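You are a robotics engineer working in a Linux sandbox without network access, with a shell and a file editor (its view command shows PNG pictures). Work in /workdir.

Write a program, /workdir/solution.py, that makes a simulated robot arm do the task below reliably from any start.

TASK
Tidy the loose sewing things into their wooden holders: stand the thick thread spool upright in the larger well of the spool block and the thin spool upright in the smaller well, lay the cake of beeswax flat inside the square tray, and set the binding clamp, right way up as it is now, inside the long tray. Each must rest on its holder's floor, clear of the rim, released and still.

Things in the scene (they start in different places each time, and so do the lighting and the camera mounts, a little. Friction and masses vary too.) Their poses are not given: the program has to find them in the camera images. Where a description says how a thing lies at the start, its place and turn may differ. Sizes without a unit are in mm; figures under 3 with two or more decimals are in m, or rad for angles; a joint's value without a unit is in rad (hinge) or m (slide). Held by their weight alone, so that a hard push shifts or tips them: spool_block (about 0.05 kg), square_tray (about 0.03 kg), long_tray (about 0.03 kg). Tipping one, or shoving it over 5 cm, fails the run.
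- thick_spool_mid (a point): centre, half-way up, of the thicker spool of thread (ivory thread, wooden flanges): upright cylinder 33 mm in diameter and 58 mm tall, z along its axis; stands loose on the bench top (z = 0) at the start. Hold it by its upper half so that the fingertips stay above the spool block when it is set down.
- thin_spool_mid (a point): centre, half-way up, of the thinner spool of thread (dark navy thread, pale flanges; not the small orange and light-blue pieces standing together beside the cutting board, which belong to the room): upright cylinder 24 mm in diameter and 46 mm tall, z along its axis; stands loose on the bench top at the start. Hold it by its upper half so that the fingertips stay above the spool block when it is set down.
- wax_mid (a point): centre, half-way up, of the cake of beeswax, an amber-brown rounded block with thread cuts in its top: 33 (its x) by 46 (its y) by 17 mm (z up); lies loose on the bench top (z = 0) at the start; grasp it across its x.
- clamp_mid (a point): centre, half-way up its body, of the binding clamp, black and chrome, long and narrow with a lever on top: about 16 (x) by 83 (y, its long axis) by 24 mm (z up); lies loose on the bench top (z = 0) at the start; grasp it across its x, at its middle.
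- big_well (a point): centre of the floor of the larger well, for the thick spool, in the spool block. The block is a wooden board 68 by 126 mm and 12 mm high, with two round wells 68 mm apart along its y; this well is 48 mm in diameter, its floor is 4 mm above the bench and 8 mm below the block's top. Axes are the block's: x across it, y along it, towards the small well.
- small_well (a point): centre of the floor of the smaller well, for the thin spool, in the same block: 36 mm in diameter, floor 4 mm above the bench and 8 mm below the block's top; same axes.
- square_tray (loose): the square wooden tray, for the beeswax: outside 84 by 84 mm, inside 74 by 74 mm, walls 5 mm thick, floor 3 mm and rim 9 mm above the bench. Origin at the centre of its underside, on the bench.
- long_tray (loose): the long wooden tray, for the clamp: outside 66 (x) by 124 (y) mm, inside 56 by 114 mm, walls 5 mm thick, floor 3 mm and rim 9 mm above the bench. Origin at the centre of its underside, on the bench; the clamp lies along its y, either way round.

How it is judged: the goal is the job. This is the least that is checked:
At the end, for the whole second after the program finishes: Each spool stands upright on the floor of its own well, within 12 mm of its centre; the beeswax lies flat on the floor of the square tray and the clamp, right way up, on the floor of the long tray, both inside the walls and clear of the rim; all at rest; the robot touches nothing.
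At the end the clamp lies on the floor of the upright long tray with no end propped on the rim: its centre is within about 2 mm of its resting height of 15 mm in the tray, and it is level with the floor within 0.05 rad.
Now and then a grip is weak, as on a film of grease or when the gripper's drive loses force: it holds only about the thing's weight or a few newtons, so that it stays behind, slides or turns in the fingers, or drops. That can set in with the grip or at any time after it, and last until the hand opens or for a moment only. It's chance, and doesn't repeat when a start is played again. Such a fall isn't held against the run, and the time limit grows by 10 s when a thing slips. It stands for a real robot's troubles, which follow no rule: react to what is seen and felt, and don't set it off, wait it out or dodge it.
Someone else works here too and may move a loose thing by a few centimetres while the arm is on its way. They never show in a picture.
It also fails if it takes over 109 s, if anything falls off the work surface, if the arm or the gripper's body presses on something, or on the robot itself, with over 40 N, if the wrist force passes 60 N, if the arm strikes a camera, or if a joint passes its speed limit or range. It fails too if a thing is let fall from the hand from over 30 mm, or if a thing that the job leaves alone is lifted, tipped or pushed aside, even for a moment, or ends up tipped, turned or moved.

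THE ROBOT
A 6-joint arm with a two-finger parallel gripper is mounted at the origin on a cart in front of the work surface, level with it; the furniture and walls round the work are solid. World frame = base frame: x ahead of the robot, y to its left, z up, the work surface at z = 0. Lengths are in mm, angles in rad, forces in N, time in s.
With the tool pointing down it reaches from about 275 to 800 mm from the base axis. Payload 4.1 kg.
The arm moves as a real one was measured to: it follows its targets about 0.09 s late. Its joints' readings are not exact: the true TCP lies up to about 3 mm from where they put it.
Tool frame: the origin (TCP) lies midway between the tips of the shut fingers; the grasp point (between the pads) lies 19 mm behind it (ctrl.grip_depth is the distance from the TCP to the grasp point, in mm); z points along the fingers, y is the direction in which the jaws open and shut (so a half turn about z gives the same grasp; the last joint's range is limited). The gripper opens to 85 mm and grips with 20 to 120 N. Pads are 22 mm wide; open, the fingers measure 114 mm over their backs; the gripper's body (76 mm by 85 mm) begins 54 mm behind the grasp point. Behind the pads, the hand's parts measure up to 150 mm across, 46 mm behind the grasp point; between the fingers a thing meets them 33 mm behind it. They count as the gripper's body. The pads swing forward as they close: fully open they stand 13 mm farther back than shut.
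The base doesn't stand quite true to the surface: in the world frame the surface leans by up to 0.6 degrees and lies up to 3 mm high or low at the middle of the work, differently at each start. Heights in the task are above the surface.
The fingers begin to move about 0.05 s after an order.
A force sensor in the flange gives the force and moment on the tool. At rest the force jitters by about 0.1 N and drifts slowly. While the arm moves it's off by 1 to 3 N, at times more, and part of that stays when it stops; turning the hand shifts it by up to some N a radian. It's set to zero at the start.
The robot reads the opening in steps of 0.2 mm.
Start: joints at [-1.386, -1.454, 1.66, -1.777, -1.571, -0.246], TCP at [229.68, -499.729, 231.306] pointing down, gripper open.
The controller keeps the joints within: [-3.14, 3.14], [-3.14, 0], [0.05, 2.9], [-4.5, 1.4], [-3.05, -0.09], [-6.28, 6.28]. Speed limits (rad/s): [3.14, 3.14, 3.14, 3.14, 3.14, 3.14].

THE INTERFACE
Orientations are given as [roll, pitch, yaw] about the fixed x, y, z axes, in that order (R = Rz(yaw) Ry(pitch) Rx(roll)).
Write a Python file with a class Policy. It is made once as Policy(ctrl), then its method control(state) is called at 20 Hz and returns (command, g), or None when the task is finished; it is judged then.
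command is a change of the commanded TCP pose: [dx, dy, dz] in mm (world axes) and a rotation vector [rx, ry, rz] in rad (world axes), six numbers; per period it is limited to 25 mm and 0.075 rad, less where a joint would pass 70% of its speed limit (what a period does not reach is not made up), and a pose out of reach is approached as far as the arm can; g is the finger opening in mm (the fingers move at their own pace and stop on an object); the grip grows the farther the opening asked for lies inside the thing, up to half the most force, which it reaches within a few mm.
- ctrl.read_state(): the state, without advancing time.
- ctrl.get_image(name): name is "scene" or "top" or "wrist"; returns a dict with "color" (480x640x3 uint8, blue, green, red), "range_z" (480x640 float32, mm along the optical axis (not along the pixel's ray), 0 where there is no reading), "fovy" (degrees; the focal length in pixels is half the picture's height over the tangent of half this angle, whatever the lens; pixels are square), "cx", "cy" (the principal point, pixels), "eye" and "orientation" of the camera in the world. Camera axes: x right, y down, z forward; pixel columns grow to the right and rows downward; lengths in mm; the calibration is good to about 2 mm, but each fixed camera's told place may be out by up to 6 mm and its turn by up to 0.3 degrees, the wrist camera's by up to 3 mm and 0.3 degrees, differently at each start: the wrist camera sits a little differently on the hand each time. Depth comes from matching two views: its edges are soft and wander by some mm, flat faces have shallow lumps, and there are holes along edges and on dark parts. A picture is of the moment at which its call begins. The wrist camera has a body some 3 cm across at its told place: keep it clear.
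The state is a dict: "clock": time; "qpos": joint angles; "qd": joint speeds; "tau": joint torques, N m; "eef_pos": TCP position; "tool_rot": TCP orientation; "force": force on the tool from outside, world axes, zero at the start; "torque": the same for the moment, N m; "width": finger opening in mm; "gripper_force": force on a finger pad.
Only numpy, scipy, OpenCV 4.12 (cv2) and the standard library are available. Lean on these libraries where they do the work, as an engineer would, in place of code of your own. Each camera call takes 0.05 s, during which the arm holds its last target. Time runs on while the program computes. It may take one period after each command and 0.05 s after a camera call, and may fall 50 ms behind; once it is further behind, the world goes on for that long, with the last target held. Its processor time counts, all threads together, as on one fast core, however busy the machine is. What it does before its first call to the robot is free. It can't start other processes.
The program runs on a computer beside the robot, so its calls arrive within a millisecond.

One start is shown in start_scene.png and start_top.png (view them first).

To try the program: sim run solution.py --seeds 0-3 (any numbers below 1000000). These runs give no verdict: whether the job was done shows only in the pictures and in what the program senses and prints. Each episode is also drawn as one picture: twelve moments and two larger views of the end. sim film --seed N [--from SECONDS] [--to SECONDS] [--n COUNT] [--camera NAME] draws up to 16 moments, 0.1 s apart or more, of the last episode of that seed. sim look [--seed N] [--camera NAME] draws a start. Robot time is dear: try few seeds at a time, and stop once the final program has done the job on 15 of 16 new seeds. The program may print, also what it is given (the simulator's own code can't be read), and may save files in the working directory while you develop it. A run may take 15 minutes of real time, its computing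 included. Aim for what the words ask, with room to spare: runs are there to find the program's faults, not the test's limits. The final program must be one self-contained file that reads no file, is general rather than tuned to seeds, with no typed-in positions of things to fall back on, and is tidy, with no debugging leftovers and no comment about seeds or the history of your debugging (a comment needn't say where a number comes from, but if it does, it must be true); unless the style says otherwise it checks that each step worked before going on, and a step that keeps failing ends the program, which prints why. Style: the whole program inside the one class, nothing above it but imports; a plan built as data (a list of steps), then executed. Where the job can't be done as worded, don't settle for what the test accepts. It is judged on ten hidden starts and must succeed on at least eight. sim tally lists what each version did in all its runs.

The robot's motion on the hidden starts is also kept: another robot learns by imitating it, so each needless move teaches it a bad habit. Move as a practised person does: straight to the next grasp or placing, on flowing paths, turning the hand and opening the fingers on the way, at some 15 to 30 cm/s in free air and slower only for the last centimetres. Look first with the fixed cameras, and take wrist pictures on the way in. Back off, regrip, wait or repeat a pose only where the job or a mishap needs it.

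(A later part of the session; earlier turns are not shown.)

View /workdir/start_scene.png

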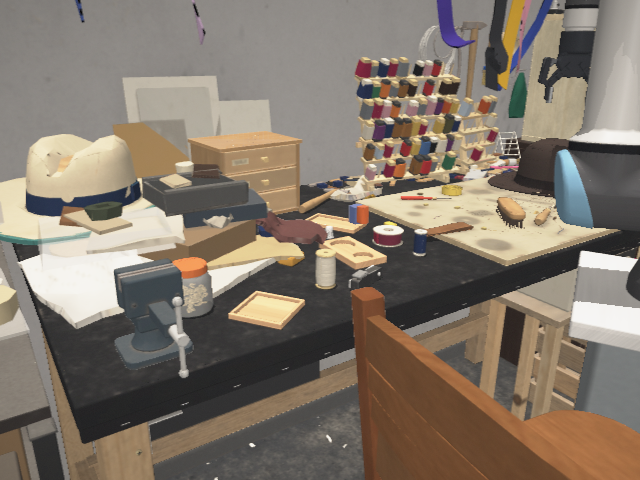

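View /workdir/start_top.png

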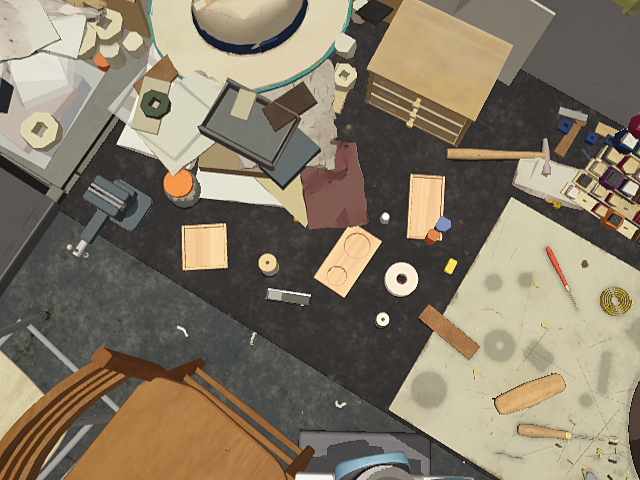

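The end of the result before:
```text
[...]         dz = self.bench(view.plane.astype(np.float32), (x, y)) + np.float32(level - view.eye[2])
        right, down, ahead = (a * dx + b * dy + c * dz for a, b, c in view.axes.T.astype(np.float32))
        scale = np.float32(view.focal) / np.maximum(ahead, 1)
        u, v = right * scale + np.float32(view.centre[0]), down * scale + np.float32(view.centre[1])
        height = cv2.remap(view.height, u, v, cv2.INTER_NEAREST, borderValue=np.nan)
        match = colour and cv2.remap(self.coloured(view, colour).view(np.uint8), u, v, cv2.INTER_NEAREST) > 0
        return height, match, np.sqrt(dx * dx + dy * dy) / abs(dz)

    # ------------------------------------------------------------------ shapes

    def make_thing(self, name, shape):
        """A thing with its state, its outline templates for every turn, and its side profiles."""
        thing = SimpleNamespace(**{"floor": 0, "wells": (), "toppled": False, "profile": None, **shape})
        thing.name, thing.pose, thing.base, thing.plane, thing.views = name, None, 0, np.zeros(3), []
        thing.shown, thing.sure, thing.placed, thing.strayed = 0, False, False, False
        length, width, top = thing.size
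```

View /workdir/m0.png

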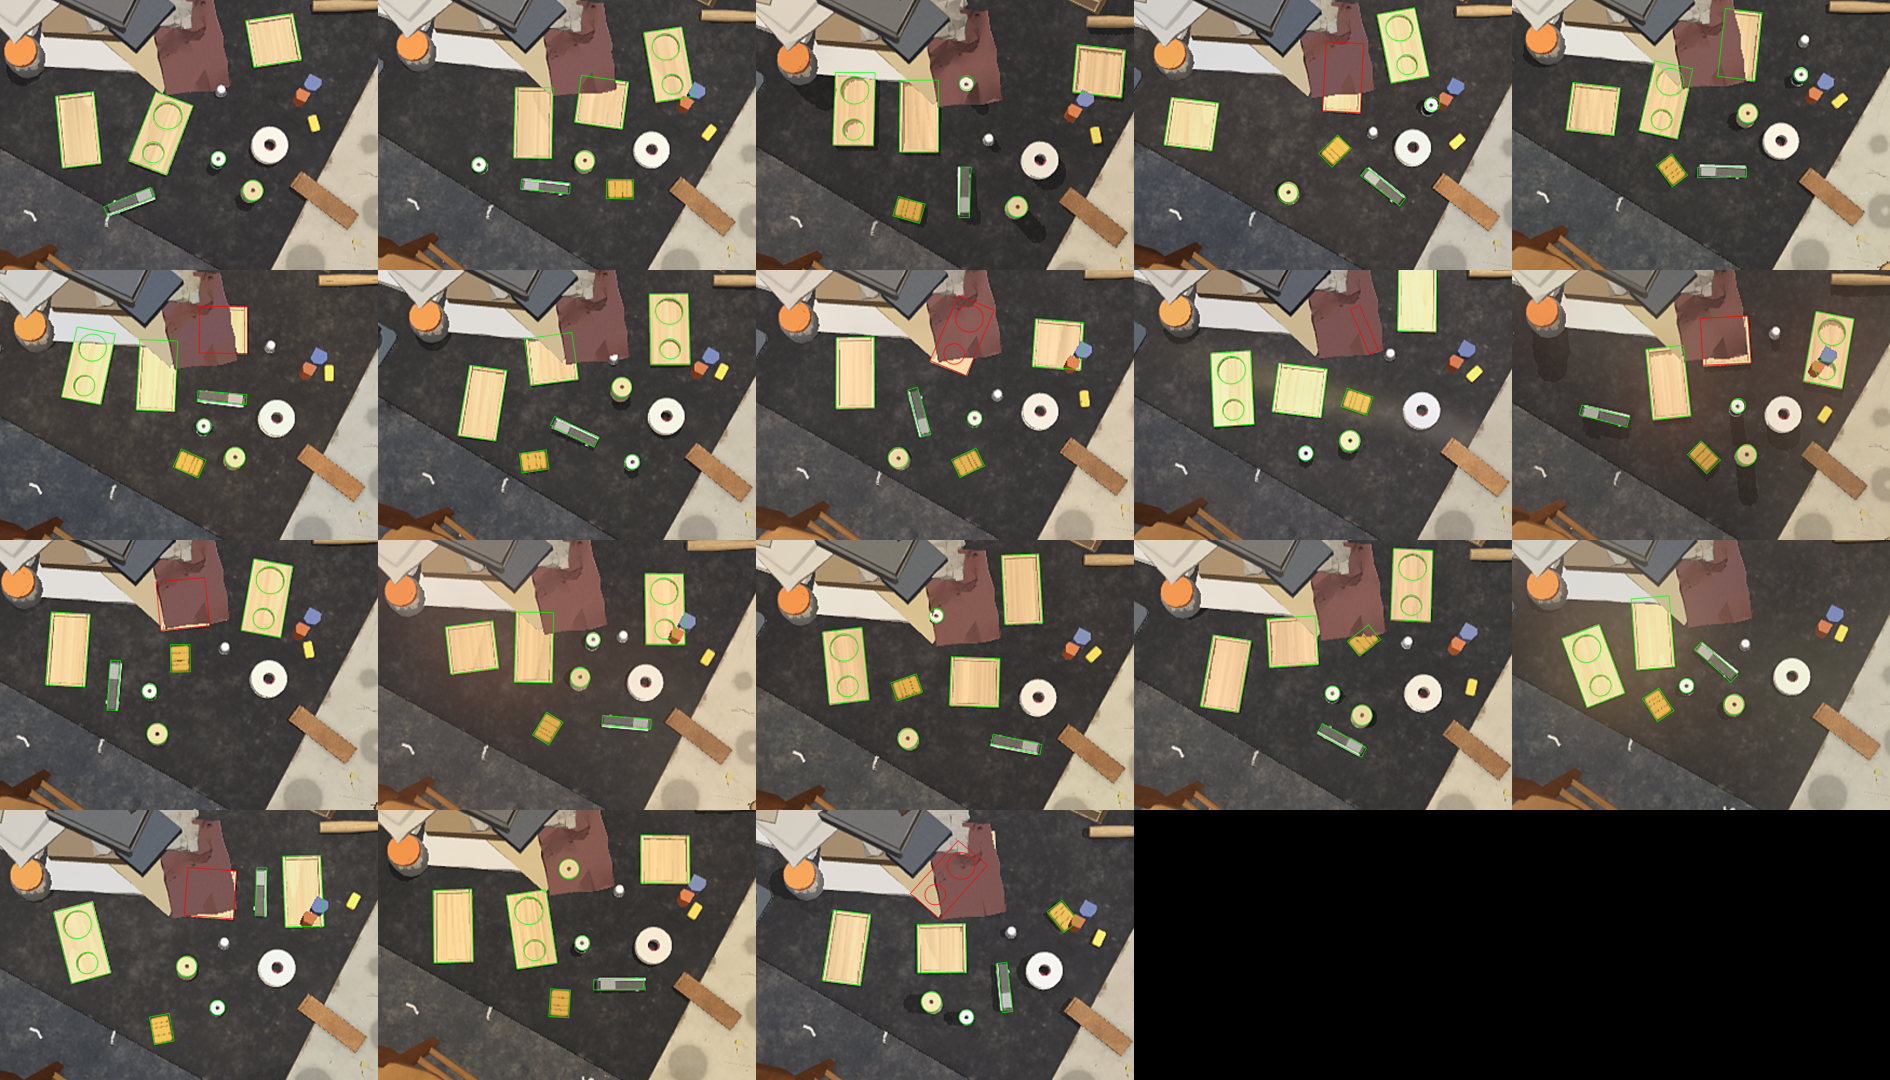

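```bash
cd /workdir && cat solution.py
```

```bash
cd /workdir && cat ends.py; sim run solution.py --seeds 100-103 > out.txt 2>&1; cat out.txt
```

```text
import itertools
import time
from types import SimpleNamespace

import cv2
import numpy as np
from scipy import fft
from scipy.optimize import minimize
from scipy.spatial.transform import Rotation


class Policy:
    """Tidies two spools, a cake of beeswax and a clamp into their wooden holders.

    Things are found by fitting their known shapes to what the cameras see. Each spot of the
    bench counts as showing the thing, showing that it is not there, or hidden, so a thing
    that lies mostly under the overhanging cloth is still fitted by the edges that show.

    The plan is a list of steps. Each step is a generator that sets goals and yields once per
    period, while steer() keeps the hand moving to the current goal. Lengths are in mm. A
    thing's pose is (x, y, direction of its long axis); heights are above the bench.
    """

    # size: length, width, height; period: the turn after which it looks the same;
    # levels: heights at which it is probed; grip: height of the fingertips on it;
    # profile: its outline seen from the side, where that is not a rectangle.
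    SHAPES = {
        "thick spool": dict(size=(33, 33, 58), corner=16.5, period=0, colour="ivory",
                            levels=(10, 25, 40, 55.5), grip=32),
        "thin spool": dict(size=(24, 24, 46), corner=12, period=0, colour="navy",
                           levels=(10, 21, 32, 43.5), grip=25),
        "wax": dict(size=(46, 33, 17), corner=5, period=np.pi, colour="amber",
                    levels=(5, 9, 13), grip=5,
                    profile=((-22, 0), (-22, 11), (-18, 16), (18, 16), (22, 11), (22, 0))),
        "clamp": dict(size=(83, 17, 28), corner=2, period=np.pi, colour="grey",
                      levels=(6, 12, 18), grip=7,
                      profile=((-41, 0), (-41, 17.5), (8, 22), (9, 27.5), (34, 27.5), (35, 22),
                               (41, 19), (41, 0))),
        "block": dict(size=(126, 68, 12), corner=0, period=2 * np.pi, colour="wood",
                      levels=(1.7, 8, 11), floor=4, wells=((-32, 24), (36, 18))),
        "square tray": dict(size=(84, 84, 9), corner=0, period=np.pi / 2, colour="wood",
                            levels=(1.7, 6.5, 8), floor=3),
        "long tray": dict(size=(124, 66, 9), corner=0, period=np.pi, colour="wood",
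                          levels=(1.7, 6.5, 8), floor=3),
    }
    # How a spool looks after it has fallen over.
    TOPPLED = {
        "thick spool": dict(size=(58, 32, 33), corner=2, period=np.pi, colour="ivory",
                            levels=(13, 18, 22), grip=14, toppled=True),
        "thin spool": dict(size=(46, 23, 24), corner=2, period=np.pi, colour="navy",
                           levels=(9, 13, 16), grip=12, toppled=True),
    }
    # Each item's holder, and its seat's offset along that holder.
    SEATS = {
        "thick spool": ("block", -32),
        "thin spool": ("block", 36),
        "wax": ("square tray", 0),
        "clamp": ("long tray", 0),
    }
    # Ranges of hue, saturation and value.
    COLOURS = {
        "wood": [((12, 45, 75), (36, 178, 255))],
        "amber": [((14, 138, 60), (26, 255, 255))],
        "ivory": [((0, 0, 75), (180, 70, 255)), ((14, 70, 75), (36, 160, 255))],
        "navy": [((0, 0, 95), (180, 32, 255)), ((0, 0, 95), (60, 75, 255)), ((100, 110, 15), (135, 255, 105))],
        "grey": [((0, 0, 0), (180, 85, 255)), ((0, 0, 0), (180, 255, 45))],
        "cloth": [((0, 60, 50), (9, 160, 190)), ((165, 60, 50), (180, 160, 190))],
    }
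    # Kinds of obstacle, and how much each counts in the choice of a grasp. Things lie under
    # and through the cloth, which does not resist the hand; the stacks behind it do.
    CLOTH, LOW, TALL, STACK = range(4)
    WEIGHTS = np.array([0.03, 1, 1, 3])
    AREA = ((270, 800), (-260, 480))  # x and y range of the bench that is searched
    REACH = 770
    CELL = 2.0
    CAMERA = np.array([79.0, 23.0, -141.0])  # the wrist camera in the tool frame
    HOME_YAW = -np.pi  # camera on the robot's side, where it sees under the cloth

    DT = 0.05
    SPEED, ACCEL, TURN_RATE = 280.0, 750.0, 1.3
    CREEP_SPEED, TOUCH_SPEED = 24.0, 10.0
    MARGIN = 16.0  # kept above obstacles in free air
    ATTEMPTS = 4

    def __init__(self, ctrl):
        cv2.setNumThreads(1)
        self.ctrl = ctrl
        self.things = {name: self.make_thing(name, shape) for name, shape in self.SHAPES.items()}
        self.upright = dict(self.things)
        self.toppled = {name: self.make_thing(name, shape) for name, shape in self.TOPPLED.items()}
        self.state = ctrl.read_state()
        self.position = np.array(self.state["eef_pos"], float)
        self.angles = np.array([self.state["tool_rot"][2], 0.0])  # yaw and tilt of the hand
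        self.velocity = np.zeros(4)  # x, y, yaw, tilt
        self.climb = 0.0
        self.lift_to = 0.0  # the hand goes straight up to here before it moves on
        self.opening = 85.0
        self.goal = None
        self.held = None
        self.period_began = time.process_time()
        self.camera_offset = np.zeros(3)
        self.registered = False
        self.top = self.scenery = self.obstacles = self.cloth = self.open_bench = self.stacks = None
        self.plan = [("survey",), ("schedule",)]
        self.job = self.execute()

    def control(self, state):
        self.state, self.period_began = state, time.process_time()
        if next(self.job, "finished") == "finished":
            return None
        return self.steer(), self.opening

    # ------------------------------------------------------------------ plan

    def execute(self):
        """Runs the plan. A step that fails returns why, and the steps that put it right."""
        failures = {}
        while self.plan:
            step, *args = self.plan.pop(0)
            trouble = yield from getattr(self, step)(*args)
            if trouble:
                why, remedy = trouble
                subject = args[0] if args else step
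                failures[subject] = failures.get(subject, 0) + 1
                print(f"{self.state['clock']:.1f} s, {step}: {why}")
                if remedy is None or failures[subject] >= self.ATTEMPTS:
                    print(f"Giving up: {why}")
                    yield from self.withdraw()
                    return
                self.drop_steps(remedy[0][1])
                self.plan[:0] = remedy
        print("All four things are in their holders.")

    @staticmethod
    def steps_for(name, first="pick"):
        steps = ["recover", "pick", "place", "check"]
        return [(step, name) for step in steps[steps.index(first):]]

    def drop_steps(self, name):
        self.plan = [step for step in self.plan if name not in step]

    def survey(self):
        """Finds everything from above, and looks under the cloth if that leaves a doubt."""
        self.calibrate_wrist_camera()
        self.top = self.look("top")
        self.map_scenery()
        self.map_open_bench()
        everything = list(self.things.values())
        yield from self.find(everything, [self.top])
        doubtful = [thing for thing in everything if not thing.sure]
        if doubtful:
            yield from self.peek(lambda views: self.find(doubtful, [self.top] + views),
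                                 any(thing.floor for thing in doubtful))
        missing = [thing.name for thing in everything if thing.pose is None]
        if missing:
            return "cannot find the " + " or the ".join(missing), None

    def schedule(self):
        """Orders the jobs for a short route on which no item is in the way of another's grasp."""
        crowding = {}
        for name, other in itertools.permutations(self.SEATS, 2):
            points = self.model_points(self.things[other])
            crowding[name, other] = self.choose_grasp(self.things[name], points, 0, self.HOME_YAW).crowding
            yield from self.breathe()

        def cost(order):
            stops = [self.position[:2]]
            for name in order:
                stops += [self.things[name].pose[:2], self.seat(name)]
            route = np.linalg.norm(np.diff(stops, axis=0), axis=1).sum()
            return route + 40 * sum(crowding[pair] for pair in itertools.combinations(order, 2))

        for name in min(itertools.permutations(self.SEATS), key=cost):
            self.plan += self.steps_for(name)
        self.plan.append(("withdraw",))

    def pick(self, name):
        """Flies to the item, looking on the way in (again if it had been moved), and grips it."""
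        thing = self.things[name]
        retry = self.steps_for(name, "recover")
        self.aim_at(thing, 0, self.angles[0])
        grasp = self.aim_at(thing, (yield from self.choose_lean(thing)), self.angles[0])
        for distance in (80, 10, 10, 10):
            yield from self.approach(distance)
            view, expected = self.look("wrist"), thing.pose[:2].copy()
            if not (yield from self.track(thing, view)) and distance == 10:
                return f"the {name} is not where it was", retry
            yield from self.track_others(thing, view)
            grasp = self.aim_at(thing, grasp.hold[0], grasp.angles[0])
            if distance == 10 and np.linalg.norm(thing.pose[:2] - expected) < 10:
                break

        self.goal.enter = True
        if thing.shown < 0.3:
            self.goal.creep = thing.size[2] - thing.grip + 5
        if grasp.crowding > 18 or (thing.strayed and grasp.crowding > 8):
            self.goal.creep = 45
        rest = self.state["force"].copy()
        while not self.goal.entered or self.state["eef_pos"][2] > self.goal.position[2] + 2:
            if np.linalg.norm(self.state["force"] - rest) > 10:
                self.halt()
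                return f"the hand met something on its way down to the {name}", retry
            yield

        yield from self.move_fingers(thing.size[1] - 11)
        if self.state["gripper_force"] < 15 and self.state["width"] > self.opening + 4:
            print(f"The grip on the {name} is weak: gripping again.")
            yield from self.move_fingers(thing.size[1] + 6)
            yield from self.move_fingers(thing.size[1] - 11)
        width = self.state["width"]
        if not -7 < width - thing.size[1] < 2:
            yield from self.move_fingers(max(grasp.opening, width + 6))
            return f"the fingers closed to {width:.0f} mm, not on the {name}", retry
        self.things[name] = self.upright[name]
        self.things[name].pose = thing.pose
        self.held = SimpleNamespace(thing=self.upright[name], width=width, hold=grasp.hold)
        self.lift_to = self.bench(thing.plane, thing.pose) + thing.base + thing.size[2]

    def place(self, name):
        """Carries the item to its holder, looking at both on the way in, and sets it down by touch."""
        thing, holder = self.things[name], self.things[self.SEATS[name][0]]
        self.aim_at_seat()
        for distance in (70, 10):
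            yield from self.approach(distance)
            if self.dropped():
                return self.after_drop()
            view = self.look("wrist")
            if not (yield from self.track(holder, view)) and distance == 10:
                return (yield from self.seek_holder(name, f"the {holder.name} is not where it was"))
            yield from self.measure_hold(view)
            yield from self.track_others(holder, view)
            landing = self.aim_at_seat()

        gap = yield from self.touch_down(150 if landing.tight > 9 else 12)
        if self.dropped():
            return self.after_drop()
        if gap > 4.5:
            why = f"the {name} came down {gap:.0f} mm above the floor"
            if holder.shown < 0.3:
                return (yield from self.seek_holder(name, why))
            return why, self.steps_for(name, "place")
        thing.pose = np.append(landing.spot, self.angles[0])
        thing.base, thing.plane, thing.views, thing.sure = holder.floor, holder.plane, [], True
        thing.placed = True
        yield from self.release()

    def check(self, name):
        """Looks at the item as the hand rises from it; all placed so far must still be seated."""
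        thing = self.things[name]
        level = self.bench(thing.plane, thing.pose) + thing.base + thing.size[2] + 3
        self.set_goal([*self.position[:2], level + 40], self.angles)
        while self.state["eef_pos"][2] < level:
            yield
        view = self.look("wrist")
        found = yield from self.track(thing, view)
        if not found or self.rests_at(thing, view, 50) > thing.base + 4:
            return f"the {name} does not rest on its holder's floor", self.steps_for(name, "recover")
        for other in self.SEATS:
            if self.things[other].placed and not self.seated(other):
                return f"the {other} is off its seat", self.steps_for(other, "recover")

    def recover(self, name):
        """Looks down on where an item was lost, and finds it anew."""
        thing = self.things[name]
        spot, thing.pose, thing.sure, thing.placed = thing.pose[:2], None, False, False
        self.opening = max(self.state["width"], thing.size[1] + 20)
        self.set_goal([*spot, 120], (self.angles[0], 0))
        yield from self.approach(8)
        while self.state["eef_pos"][2] < 112:
            yield
        views = [self.look("top"), self.look("wrist")]
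        if not (yield from self.find_astray(name, views)):
            if not (yield from self.peek(lambda more: self.find_astray(name, views + more), False)):
                return f"cannot find the {name} in a pose it can be taken from", None
        thing = self.things[name]
        if thing.base < -5:
            return f"the {name} has fallen on its side, and the hand cannot roll it back", None
        thing.base = max(thing.base, 0)
        if self.seated(name):
            thing.placed = True
            self.drop_steps(name)

    def withdraw(self):
        self.set_goal(self.position + (0, 0, 30), self.angles)
        while abs(self.climb) > 5 or self.position[2] < self.goal.position[2] - 1:
            yield

    # ------------------------------------------------------------------ parts of steps

    def peek(self, search, for_holder):
        """Sweeps the tilted wrist camera past the cloth until a search of its pictures succeeds."""
        tilt, distance, height = 0.9, 310, 115
        views = []
        # Items show from the cloth's front edge; holders may reach far in and show from its side.
        for bearing in (1.0, 0.55, 0.1) if for_holder else (0.15, -0.25, 0.55):
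            angles = np.array([self.HOME_YAW + bearing, tilt])
            eye = np.append(self.cloth - distance * self.heading(bearing), height)
            self.set_goal(eye - self.rotation(angles).apply(self.CAMERA), angles)
            yield from self.approach(25)
            views.append(self.look("wrist"))
            yield from self.register(views[-1])
            if (yield from search(views)):
                return True
        return False
< truncated lines 305-788 >
...ne, 0, np.zeros(3), []
        thing.shown, thing.sure, thing.placed, thing.strayed = 0, False, False, False
        length, width, top = thing.size
        thing.radius = np.hypot(length, width) / 2 if thing.period else length / 2
        thing.area = length * width - (4 - np.pi) * thing.corner ** 2

        thing.turns = np.arange(0, thing.period - 0.01, np.radians(5)) if thing.period else np.zeros(1)
        span = 2 * (thing.radius + 8 + max(thing.radius, 56))
        thing.cells = fft.next_fast_len(int(span / self.CELL), real=True)
        grid = fft.fftfreq(thing.cells) * thing.cells * self.CELL
        templates = [self.template(thing, (0, 0, turn), grid[:, None], grid, 2.5) for turn in thing.turns]
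        thing.spectra = fft.rfft2(np.array(templates, np.float32).transpose(3, 0, 1, 2)).conj()

        half = length / 2 - 0.5
        profile = np.array(thing.profile or ((-half, 0), (-half, top), (half, top), (half, 0)))
        sides = (1, -1) if thing.profile else (1,)
        thing.profiles = [self.distance_map(profile * (side, 1)) for side in sides]
        return thing

    @staticmethod
    def distance_map(polygon):
        """Distances to a polygon's edges, up to 4 mm, on a grid of millimetres centred on (100, 100)."""
        canvas = np.ones((200, 200), np.uint8)
        cv2.polylines(canvas, [np.round(polygon[:, ::-1] + 100).astype(np.int32)], True, 0)
        return np.minimum(cv2.distanceTransform(canvas, cv2.DIST_L2, 3), 4)

    @staticmethod
    def local(pose, x, y):
        cos, sin = np.cos(pose[2]), np.sin(pose[2])
        return cos * (x - pose[0]) + sin * (y - pose[1]), cos * (y - pose[1]) - sin * (x - pose[0])

    @staticmethod
    def outline(thing, along, across):
        """Signed distance from the thing's outline, negative inside."""
        a = abs(along) - thing.size[0] / 2 + thing.corner
        b = abs(across) - thing.size[1] / 2 + thing.corner
        return np.hypot(np.maximum(a, 0), np.maximum(b, 0)) + np.minimum(np.maximum(a, b), 0) - thing.corner

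    def hollow(self, holder, along, across):
        """Signed distance from the inner walls of a holder, negative over its floor."""
        if holder.wells:
            return np.min([np.hypot(along - at, across) - radius for at, radius in holder.wells], axis=0)
        return self.outline(holder, along, across) + 5

    def template(self, thing, pose, x, y, softness):
        """What each kind of evidence at the spots is worth if the thing has this pose."""
        along, across = self.local(pose, x, y)
        edge = self.outline(thing, along, across)
        inside = np.clip(0.5 - edge / softness, 0, 1)
        relief = 0 * inside
        if thing.floor:
            relief = inside * np.clip(2 * self.hollow(thing, along, across) / softness, -1, 1)
        ring = (1 - inside) * np.interp(edge, (2, 5, 7, 9), (1, 3, 3, 0))
        return np.stack([inside - ring, -2 * inside, 0.7 * relief], axis=-1)

    # ------------------------------------------------------------------ finding things

    def evidence(self, thing, views, xs, ys):
        """Per spot: the thing shows there; it is not there; a holder is high (+) or hollow (-)."""
        total = np.zeros((len(xs), len(ys), 3), np.float32)
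        weights = np.zeros((len(xs), len(ys)), np.float32)
        for view in views:
            noise = view.noise
            shows = absent = np.zeros(weights.shape, bool)
            relief = 0 * weights
            for level in thing.levels:
                height, match, slant = self.probe(view, xs, ys, thing.base + level, thing.colour)
                height = height - thing.base
                own = match & (height < thing.size[2] + 1 + 1.6 * noise)
                slack = max(2 * noise, view.blur * level + (0 if view.wrist or thing.colour == "grey" else 4))
                if thing.floor:
                    own &= height > 3 - 2 * noise
                    through = ~own & (height < 2.4 * noise)
                else:
                    own &= height > (2 + 2 * noise if view.wrist or thing.colour == "grey" else 1)
                    through = (height < level - slack) | (~own & (height < level - slack / 2))
                surface = own & (height > level - slack) & ((height - level) * slant < 5)
                if thing.floor and level == thing.levels[1]:
                    relief = (surface & (height > level)) * np.float32(1) - (own & (height < level))
                shows, absent = shows | surface, absent | through
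            shows = shows & ~absent
            weight = 1.0 if view.wrist or not any(v.wrist for v in views) else 0.3
            total += np.float32(weight) * np.dstack([shows, absent, relief * ~absent])
            weights += np.float32(weight) * (shows | absent)
        return total / np.maximum(weights, 1)[..., None]

    @staticmethod
    def window(centre, cells, cell):
        return (centre[i] + (np.arange(cells) - cells // 2) * cell for i in (0, 1))

    def match(self, thing, views, centre, others=()):
        """The best pose round a centre, and how far from it other poses score nearly as well."""
        xs, ys = self.window(centre, thing.cells, self.CELL)
        evidence = self.evidence(thing, views, xs, ys)
        for other in others:
            evidence[self.outline(other, *self.local(other.pose, xs[:, None], ys)) < 2] = (0, 1, 0)
        yield from self.breathe()
        spectrum = fft.rfft2(evidence.transpose(2, 0, 1))
        product = sum(spectrum[k] * thing.spectra[k] for k in range(3 if thing.floor else 2))
        edge = int((thing.radius + 8) / self.CELL)
        scores = fft.irfft2(product, evidence.shape[:2])[:, edge:-edge, edge:-edge] * self.CELL ** 2
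        if thing.wells:
            # Tie-break for when neither well shows: the small one is taken to be nearer the robot.
            scores += 60 * (np.cos(thing.turns) < 0)[:, None, None]
        yield from self.breathe()
        best = scores.max()
        turn, i, j = np.nonzero(scores > best - (70 if thing.floor else 35) - 0.03 * abs(best))
        poses = np.column_stack([xs[edge + i], ys[edge + j], thing.turns[turn]])
        pose = poses[np.argmax(scores[turn, i, j])]
        period = thing.period or 1
        swing = abs((poses[:, 2] - pose[2] + period / 2) % period - period / 2)
        doubt = (np.linalg.norm(poses[:, :2] - pose[:2], axis=1) + swing * thing.size[0] / 4).max()
        inside = self.outline(thing, *self.local(pose, xs[:, None], ys)) < 0
        shown, absent = evidence[inside, :2].mean(axis=0)
        least = 0.04 if any(view.wrist for view in views) else 0.3 if thing.floor else 0.5
        plausible = best > (110 if thing.floor else 40) and absent < min(0.25, shown)
        sure = plausible and shown > least and doubt < (14 if shown > 0.7 else 7)
        return SimpleNamespace(thing=thing, pose=pose, score=best, doubt=doubt, shown=shown, absent=absent,
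                               plausible=plausible, sure=sure)

    def settle(self, thing, pose, views):
        """Adopts a refined pose, and keeps the pictures it rests on."""
        thing.pose = yield from self.refine(thing, pose, views)
        thing.views, thing.plane = views, views[-1].plane

    def refine(self, thing, pose, views):
        """Fits the outline to the evidence on a fine grid."""
        xs, ys = self.window(pose, int(2 * thing.radius + 12), 1.0)
        evidence = self.evidence(thing, views, xs, ys)
        steep = np.abs(self.template(thing, pose, xs[:, None], ys, 12)[..., 1:]) / (2, 0.7)
        i, j = np.nonzero(((steep > 0) & (steep < 0.999)).any(axis=-1) & evidence.any(axis=-1))
        scale = np.array([1, 1, 1 / thing.radius if thing.period else 0])
        yield from self.breathe()

        def misfit(step):
            return -(self.template(thing, pose + step * scale, xs[i], ys[j], 2.0) * evidence[i, j]).sum()

        step = minimize(misfit, np.zeros(3), method="Nelder-Mead",
                        options=dict(initial_simplex=np.vstack([np.zeros(3), 1.5 * np.eye(3)]),
                                     xatol=0.15, fatol=2, maxfev=60)).x
        yield from self.breathe()
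        return pose + np.clip(step, -4, 4) * scale

    def find(self, wanted, views):
        """Searches the whole bench: first for the holders, then for the items."""
        for thing in wanted:
            thing.pose, thing.sure = None, False
        for group in ([t for t in wanted if t.floor], [t for t in wanted if not t.floor]):
            choices = []
            for thing in group:
                known = [other for other in self.things.values() if other.sure]
                choices.append([None] + (yield from self.candidates(thing, views, known)))
            best = max(itertools.product(*choices), key=self.worth)
            for k, fit in enumerate(best):
                if fit is None:
                    continue
                rivals = [self.worth(best[:k] + (rival,) + best[k + 1:]) for rival in choices[k][1:]
                          if np.linalg.norm(rival.pose[:2] - fit.pose[:2]) > 10]
                fit.sure = fit.sure and self.worth(best) - max(rivals, default=0) > 0.25 * fit.score
                yield from self.settle(fit.thing, fit.pose, views)
                fit.thing.sure = fit.sure
                if fit.sure and any(view is self.top for view in views):
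                    self.forget_in_scenery(fit.thing)
        return all(thing.sure for thing in wanted)

    def find_astray(self, name, views):
        """Searches for a lost item, upright or toppled, on the bench or in or on a holder."""
        known = [other for other in self.things.values() if other.sure and not other.floor and other.name != name]
        found = []
        for form in filter(None, (self.upright[name], self.toppled.get(name))):
            for base in (0, 4, 12):
                form.base = base
                for fit in (yield from self.candidates(form, views, known)):
                    if fit.sure and fit.score > 0.12 * form.area:
                        found.append((fit.score / form.area - 0.005 * base, base, fit))
        if not found:
            return False
        _, base, fit = max(found, key=lambda entry: entry[0])
        thing = self.things[name] = fit.thing
        thing.base, thing.sure, thing.strayed = base, True, True
        yield from self.settle(thing, fit.pose, views)
        thing.base = self.rests_at(thing, views[-1], 90)
        return True

    def rests_at(self, thing, view, percentile):
        """The height of an item's underside, going by its top; as believed if too little of it shows."""
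        xs, ys = self.window(thing.pose, int(thing.radius), self.CELL)
        height, match, _ = self.probe(view, xs, ys, thing.base + thing.size[2], thing.colour)
        inside = self.outline(thing, *self.local(thing.pose, xs[:, None], ys)) < -2
        top = inside & match & (abs(height - thing.base - thing.size[2]) < 14)
        if top.sum() < 0.55 * inside.sum():
            return thing.base
        return np.percentile(height[top], percentile) - thing.size[2]

    def candidates(self, thing, views, known):
        """The best fits to the patches that look like the thing and belong to nothing known."""
        xs, ys = (np.arange(low, high, 3.0) for low, high in self.AREA)
        evidence = self.evidence(thing, views, xs, ys)
        shows = (evidence[..., 0] > evidence[..., 1]) & self.may_lie_at(thing, xs[:, None], ys)
        i, j = np.nonzero(shows)
        for other in known:
            shows[i, j] &= self.outline(other, *self.local(other.pose, xs[i], ys[j])) > 4
        _, _, stats, centres = cv2.connectedComponentsWithStats(shows.astype(np.uint8))
        yield from self.breathe()
        fits = []
        for patch in 1 + np.argsort(-stats[1:, cv2.CC_STAT_AREA])[:7]:
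            if stats[patch, cv2.CC_STAT_AREA] >= (8 if thing.floor else 4):
                centre = xs[0] + 3 * centres[patch, 1], ys[0] + 3 * centres[patch, 0]
                fits.append((yield from self.match(thing, views, centre, known)))
        fits = [fit for fit in fits if fit.plausible and self.may_lie_at(thing, *fit.pose[:2])]
        return sorted(fits, key=lambda fit: -fit.score)[:4]

    def worth(self, choice):
        """The joint score of one fit per thing, or -1 if two of them claim the same place."""
        fits = list(filter(None, choice))
        apart = all(self.apart(a, b) for a, b in itertools.combinations(fits, 2))
        return sum(fit.score for fit in fits) if apart else -1

    def apart(self, a, b):
        """Whether two fits leave each other's middles free."""
        return all(self.outline(p.thing, *self.local(p.pose, *q.pose[:2])) > 0.4 * q.thing.size[1]
                   for p, q in ((a, b), (b, a)))

    def compare(self, thing, view):
        """Whether a picture agrees with the thing's pose, and what share of the thing it shows."""
        xs, ys = self.window(thing.pose, int(thing.radius + 12), self.CELL)
        edge = self.outline(thing, *self.local(thing.pose, xs[:, None], ys))
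        evidence = self.evidence(thing, [view], xs, ys)
        shown, absent = evidence[edge < -3, :2].mean(axis=0)
        stray = evidence[(edge > 5) & (edge < 10), 0].mean()
        return absent < 0.04 + 0.2 * shown and stray < 0.08, shown

    def neighbours(self, thing):
        """The things that this one cannot overlap."""
        held = self.held and self.held.thing
        return [other for other in self.things.values() if other is not thing and other is not held
                and other.pose is not None and bool(other.floor) == bool(thing.floor)]

    def track(self, thing, view):
        """Updates a thing from a new picture. False if it has gone and is not found nearby."""
        yield from self.register(view)
        fit = yield from self.match(thing, [view], thing.pose, self.neighbours(thing))
        stayed, thing.shown = self.compare(thing, view)
        if fit.sure and (fit.shown > 0.3 or not stayed):
            yield from self.settle(thing, fit.pose, [view])
            thing.shown = fit.shown
        elif stayed and thing.shown > 0.03:
            yield from self.settle(thing, thing.pose, thing.views[-3:] + [view])
        elif stayed:
            thing.plane = view.plane
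        return fit.sure or stayed

    def track_others(self, subject, view):
        """Follows any other thing that the picture clearly shows to have been moved."""
        held = self.held and self.held.thing
        for thing in self.things.values():
            if thing is not subject and thing is not held and not self.compare(thing, view)[0]:
                fit = yield from self.match(thing, [view], thing.pose, self.neighbours(thing))
                if fit.sure and fit.shown > 0.4:
                    yield from self.settle(thing, fit.pose, [view])

    def breathe(self):
        """Lets a period pass when computing has nearly used this one up."""
        if time.process_time() - self.period_began > 0.022:
            yield
```

```text
import cv2,numpy as np,re
fs=re.findall(r'seed (\d+) drawn, picture: (\S+)',open('out.txt').read());T=[]
for s,f in fs:
    I=cv2.imread(f)[675:];I=np.hstack([I[:,:600],I[100:370,720:1080].repeat(5,0).repeat(5,1)[::3,::3]]);I=cv2.resize(I,(940,352),interpolation=cv2.INTER_AREA);I=np.clip(I*1.3,0,255).astype('u1');cv2.putText(I,s,(5,345),0,1,(0,255,0),2);T.append(I)
if len(T)%2:T.append(T[0]*0)
for g in range(0,len(T),8):cv2.imwrite('e%d.png'%(g//8),np.vstack([np.hstack(T[i:i+2]) for i in range(g,min(g+8,len(T)),2)]))
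seed 100: ran (24.5 s)
  peaks (forces smoothed over 0.04 s; joint_speed as a share of its limit): {'wrist_N': 15.41, 'joint_speed': 0.46}
  printed:
    All four things are in their holders.
seed 101: ran (28.6 s)
  peaks (forces smoothed over 0.04 s; joint_speed as a share of its limit): {'wrist_N': 12.05, 'joint_speed': 0.51}
  printed:
    10.2 s, place: the clamp slipped from the fingers
    All four things are in their holders.
seed 102: ran (26.2 s)
  peaks (forces smoothed over 0.04 s; joint_speed as a share of its limit): {'wrist_N': 10.8, 'joint_speed': 0.58}; upsets: ['thick_spool was moved 26 mm at 4.2 s']
  printed:
    All four things are in their holders.
seed 103: ran (27.8 s)
  peaks (forces smoothed over 0.04 s; joint_speed as a share of its limit): {'wrist_N': 12.06, 'joint_speed': 0.47}; upsets: ['thick_spool was moved 18 mm at 4.1 s']
  printed:
    All four things are in their holders.
seed 100 drawn, picture: /workdir/pics/film_49_100.png
seed 101 drawn, picture: /workdir/pics/film_49_101.png
seed 102 drawn, picture: /workdir/pics/film_49_102.png
seed 103 drawn, picture: /workdir/pics/film_49_103.png
4 run
```

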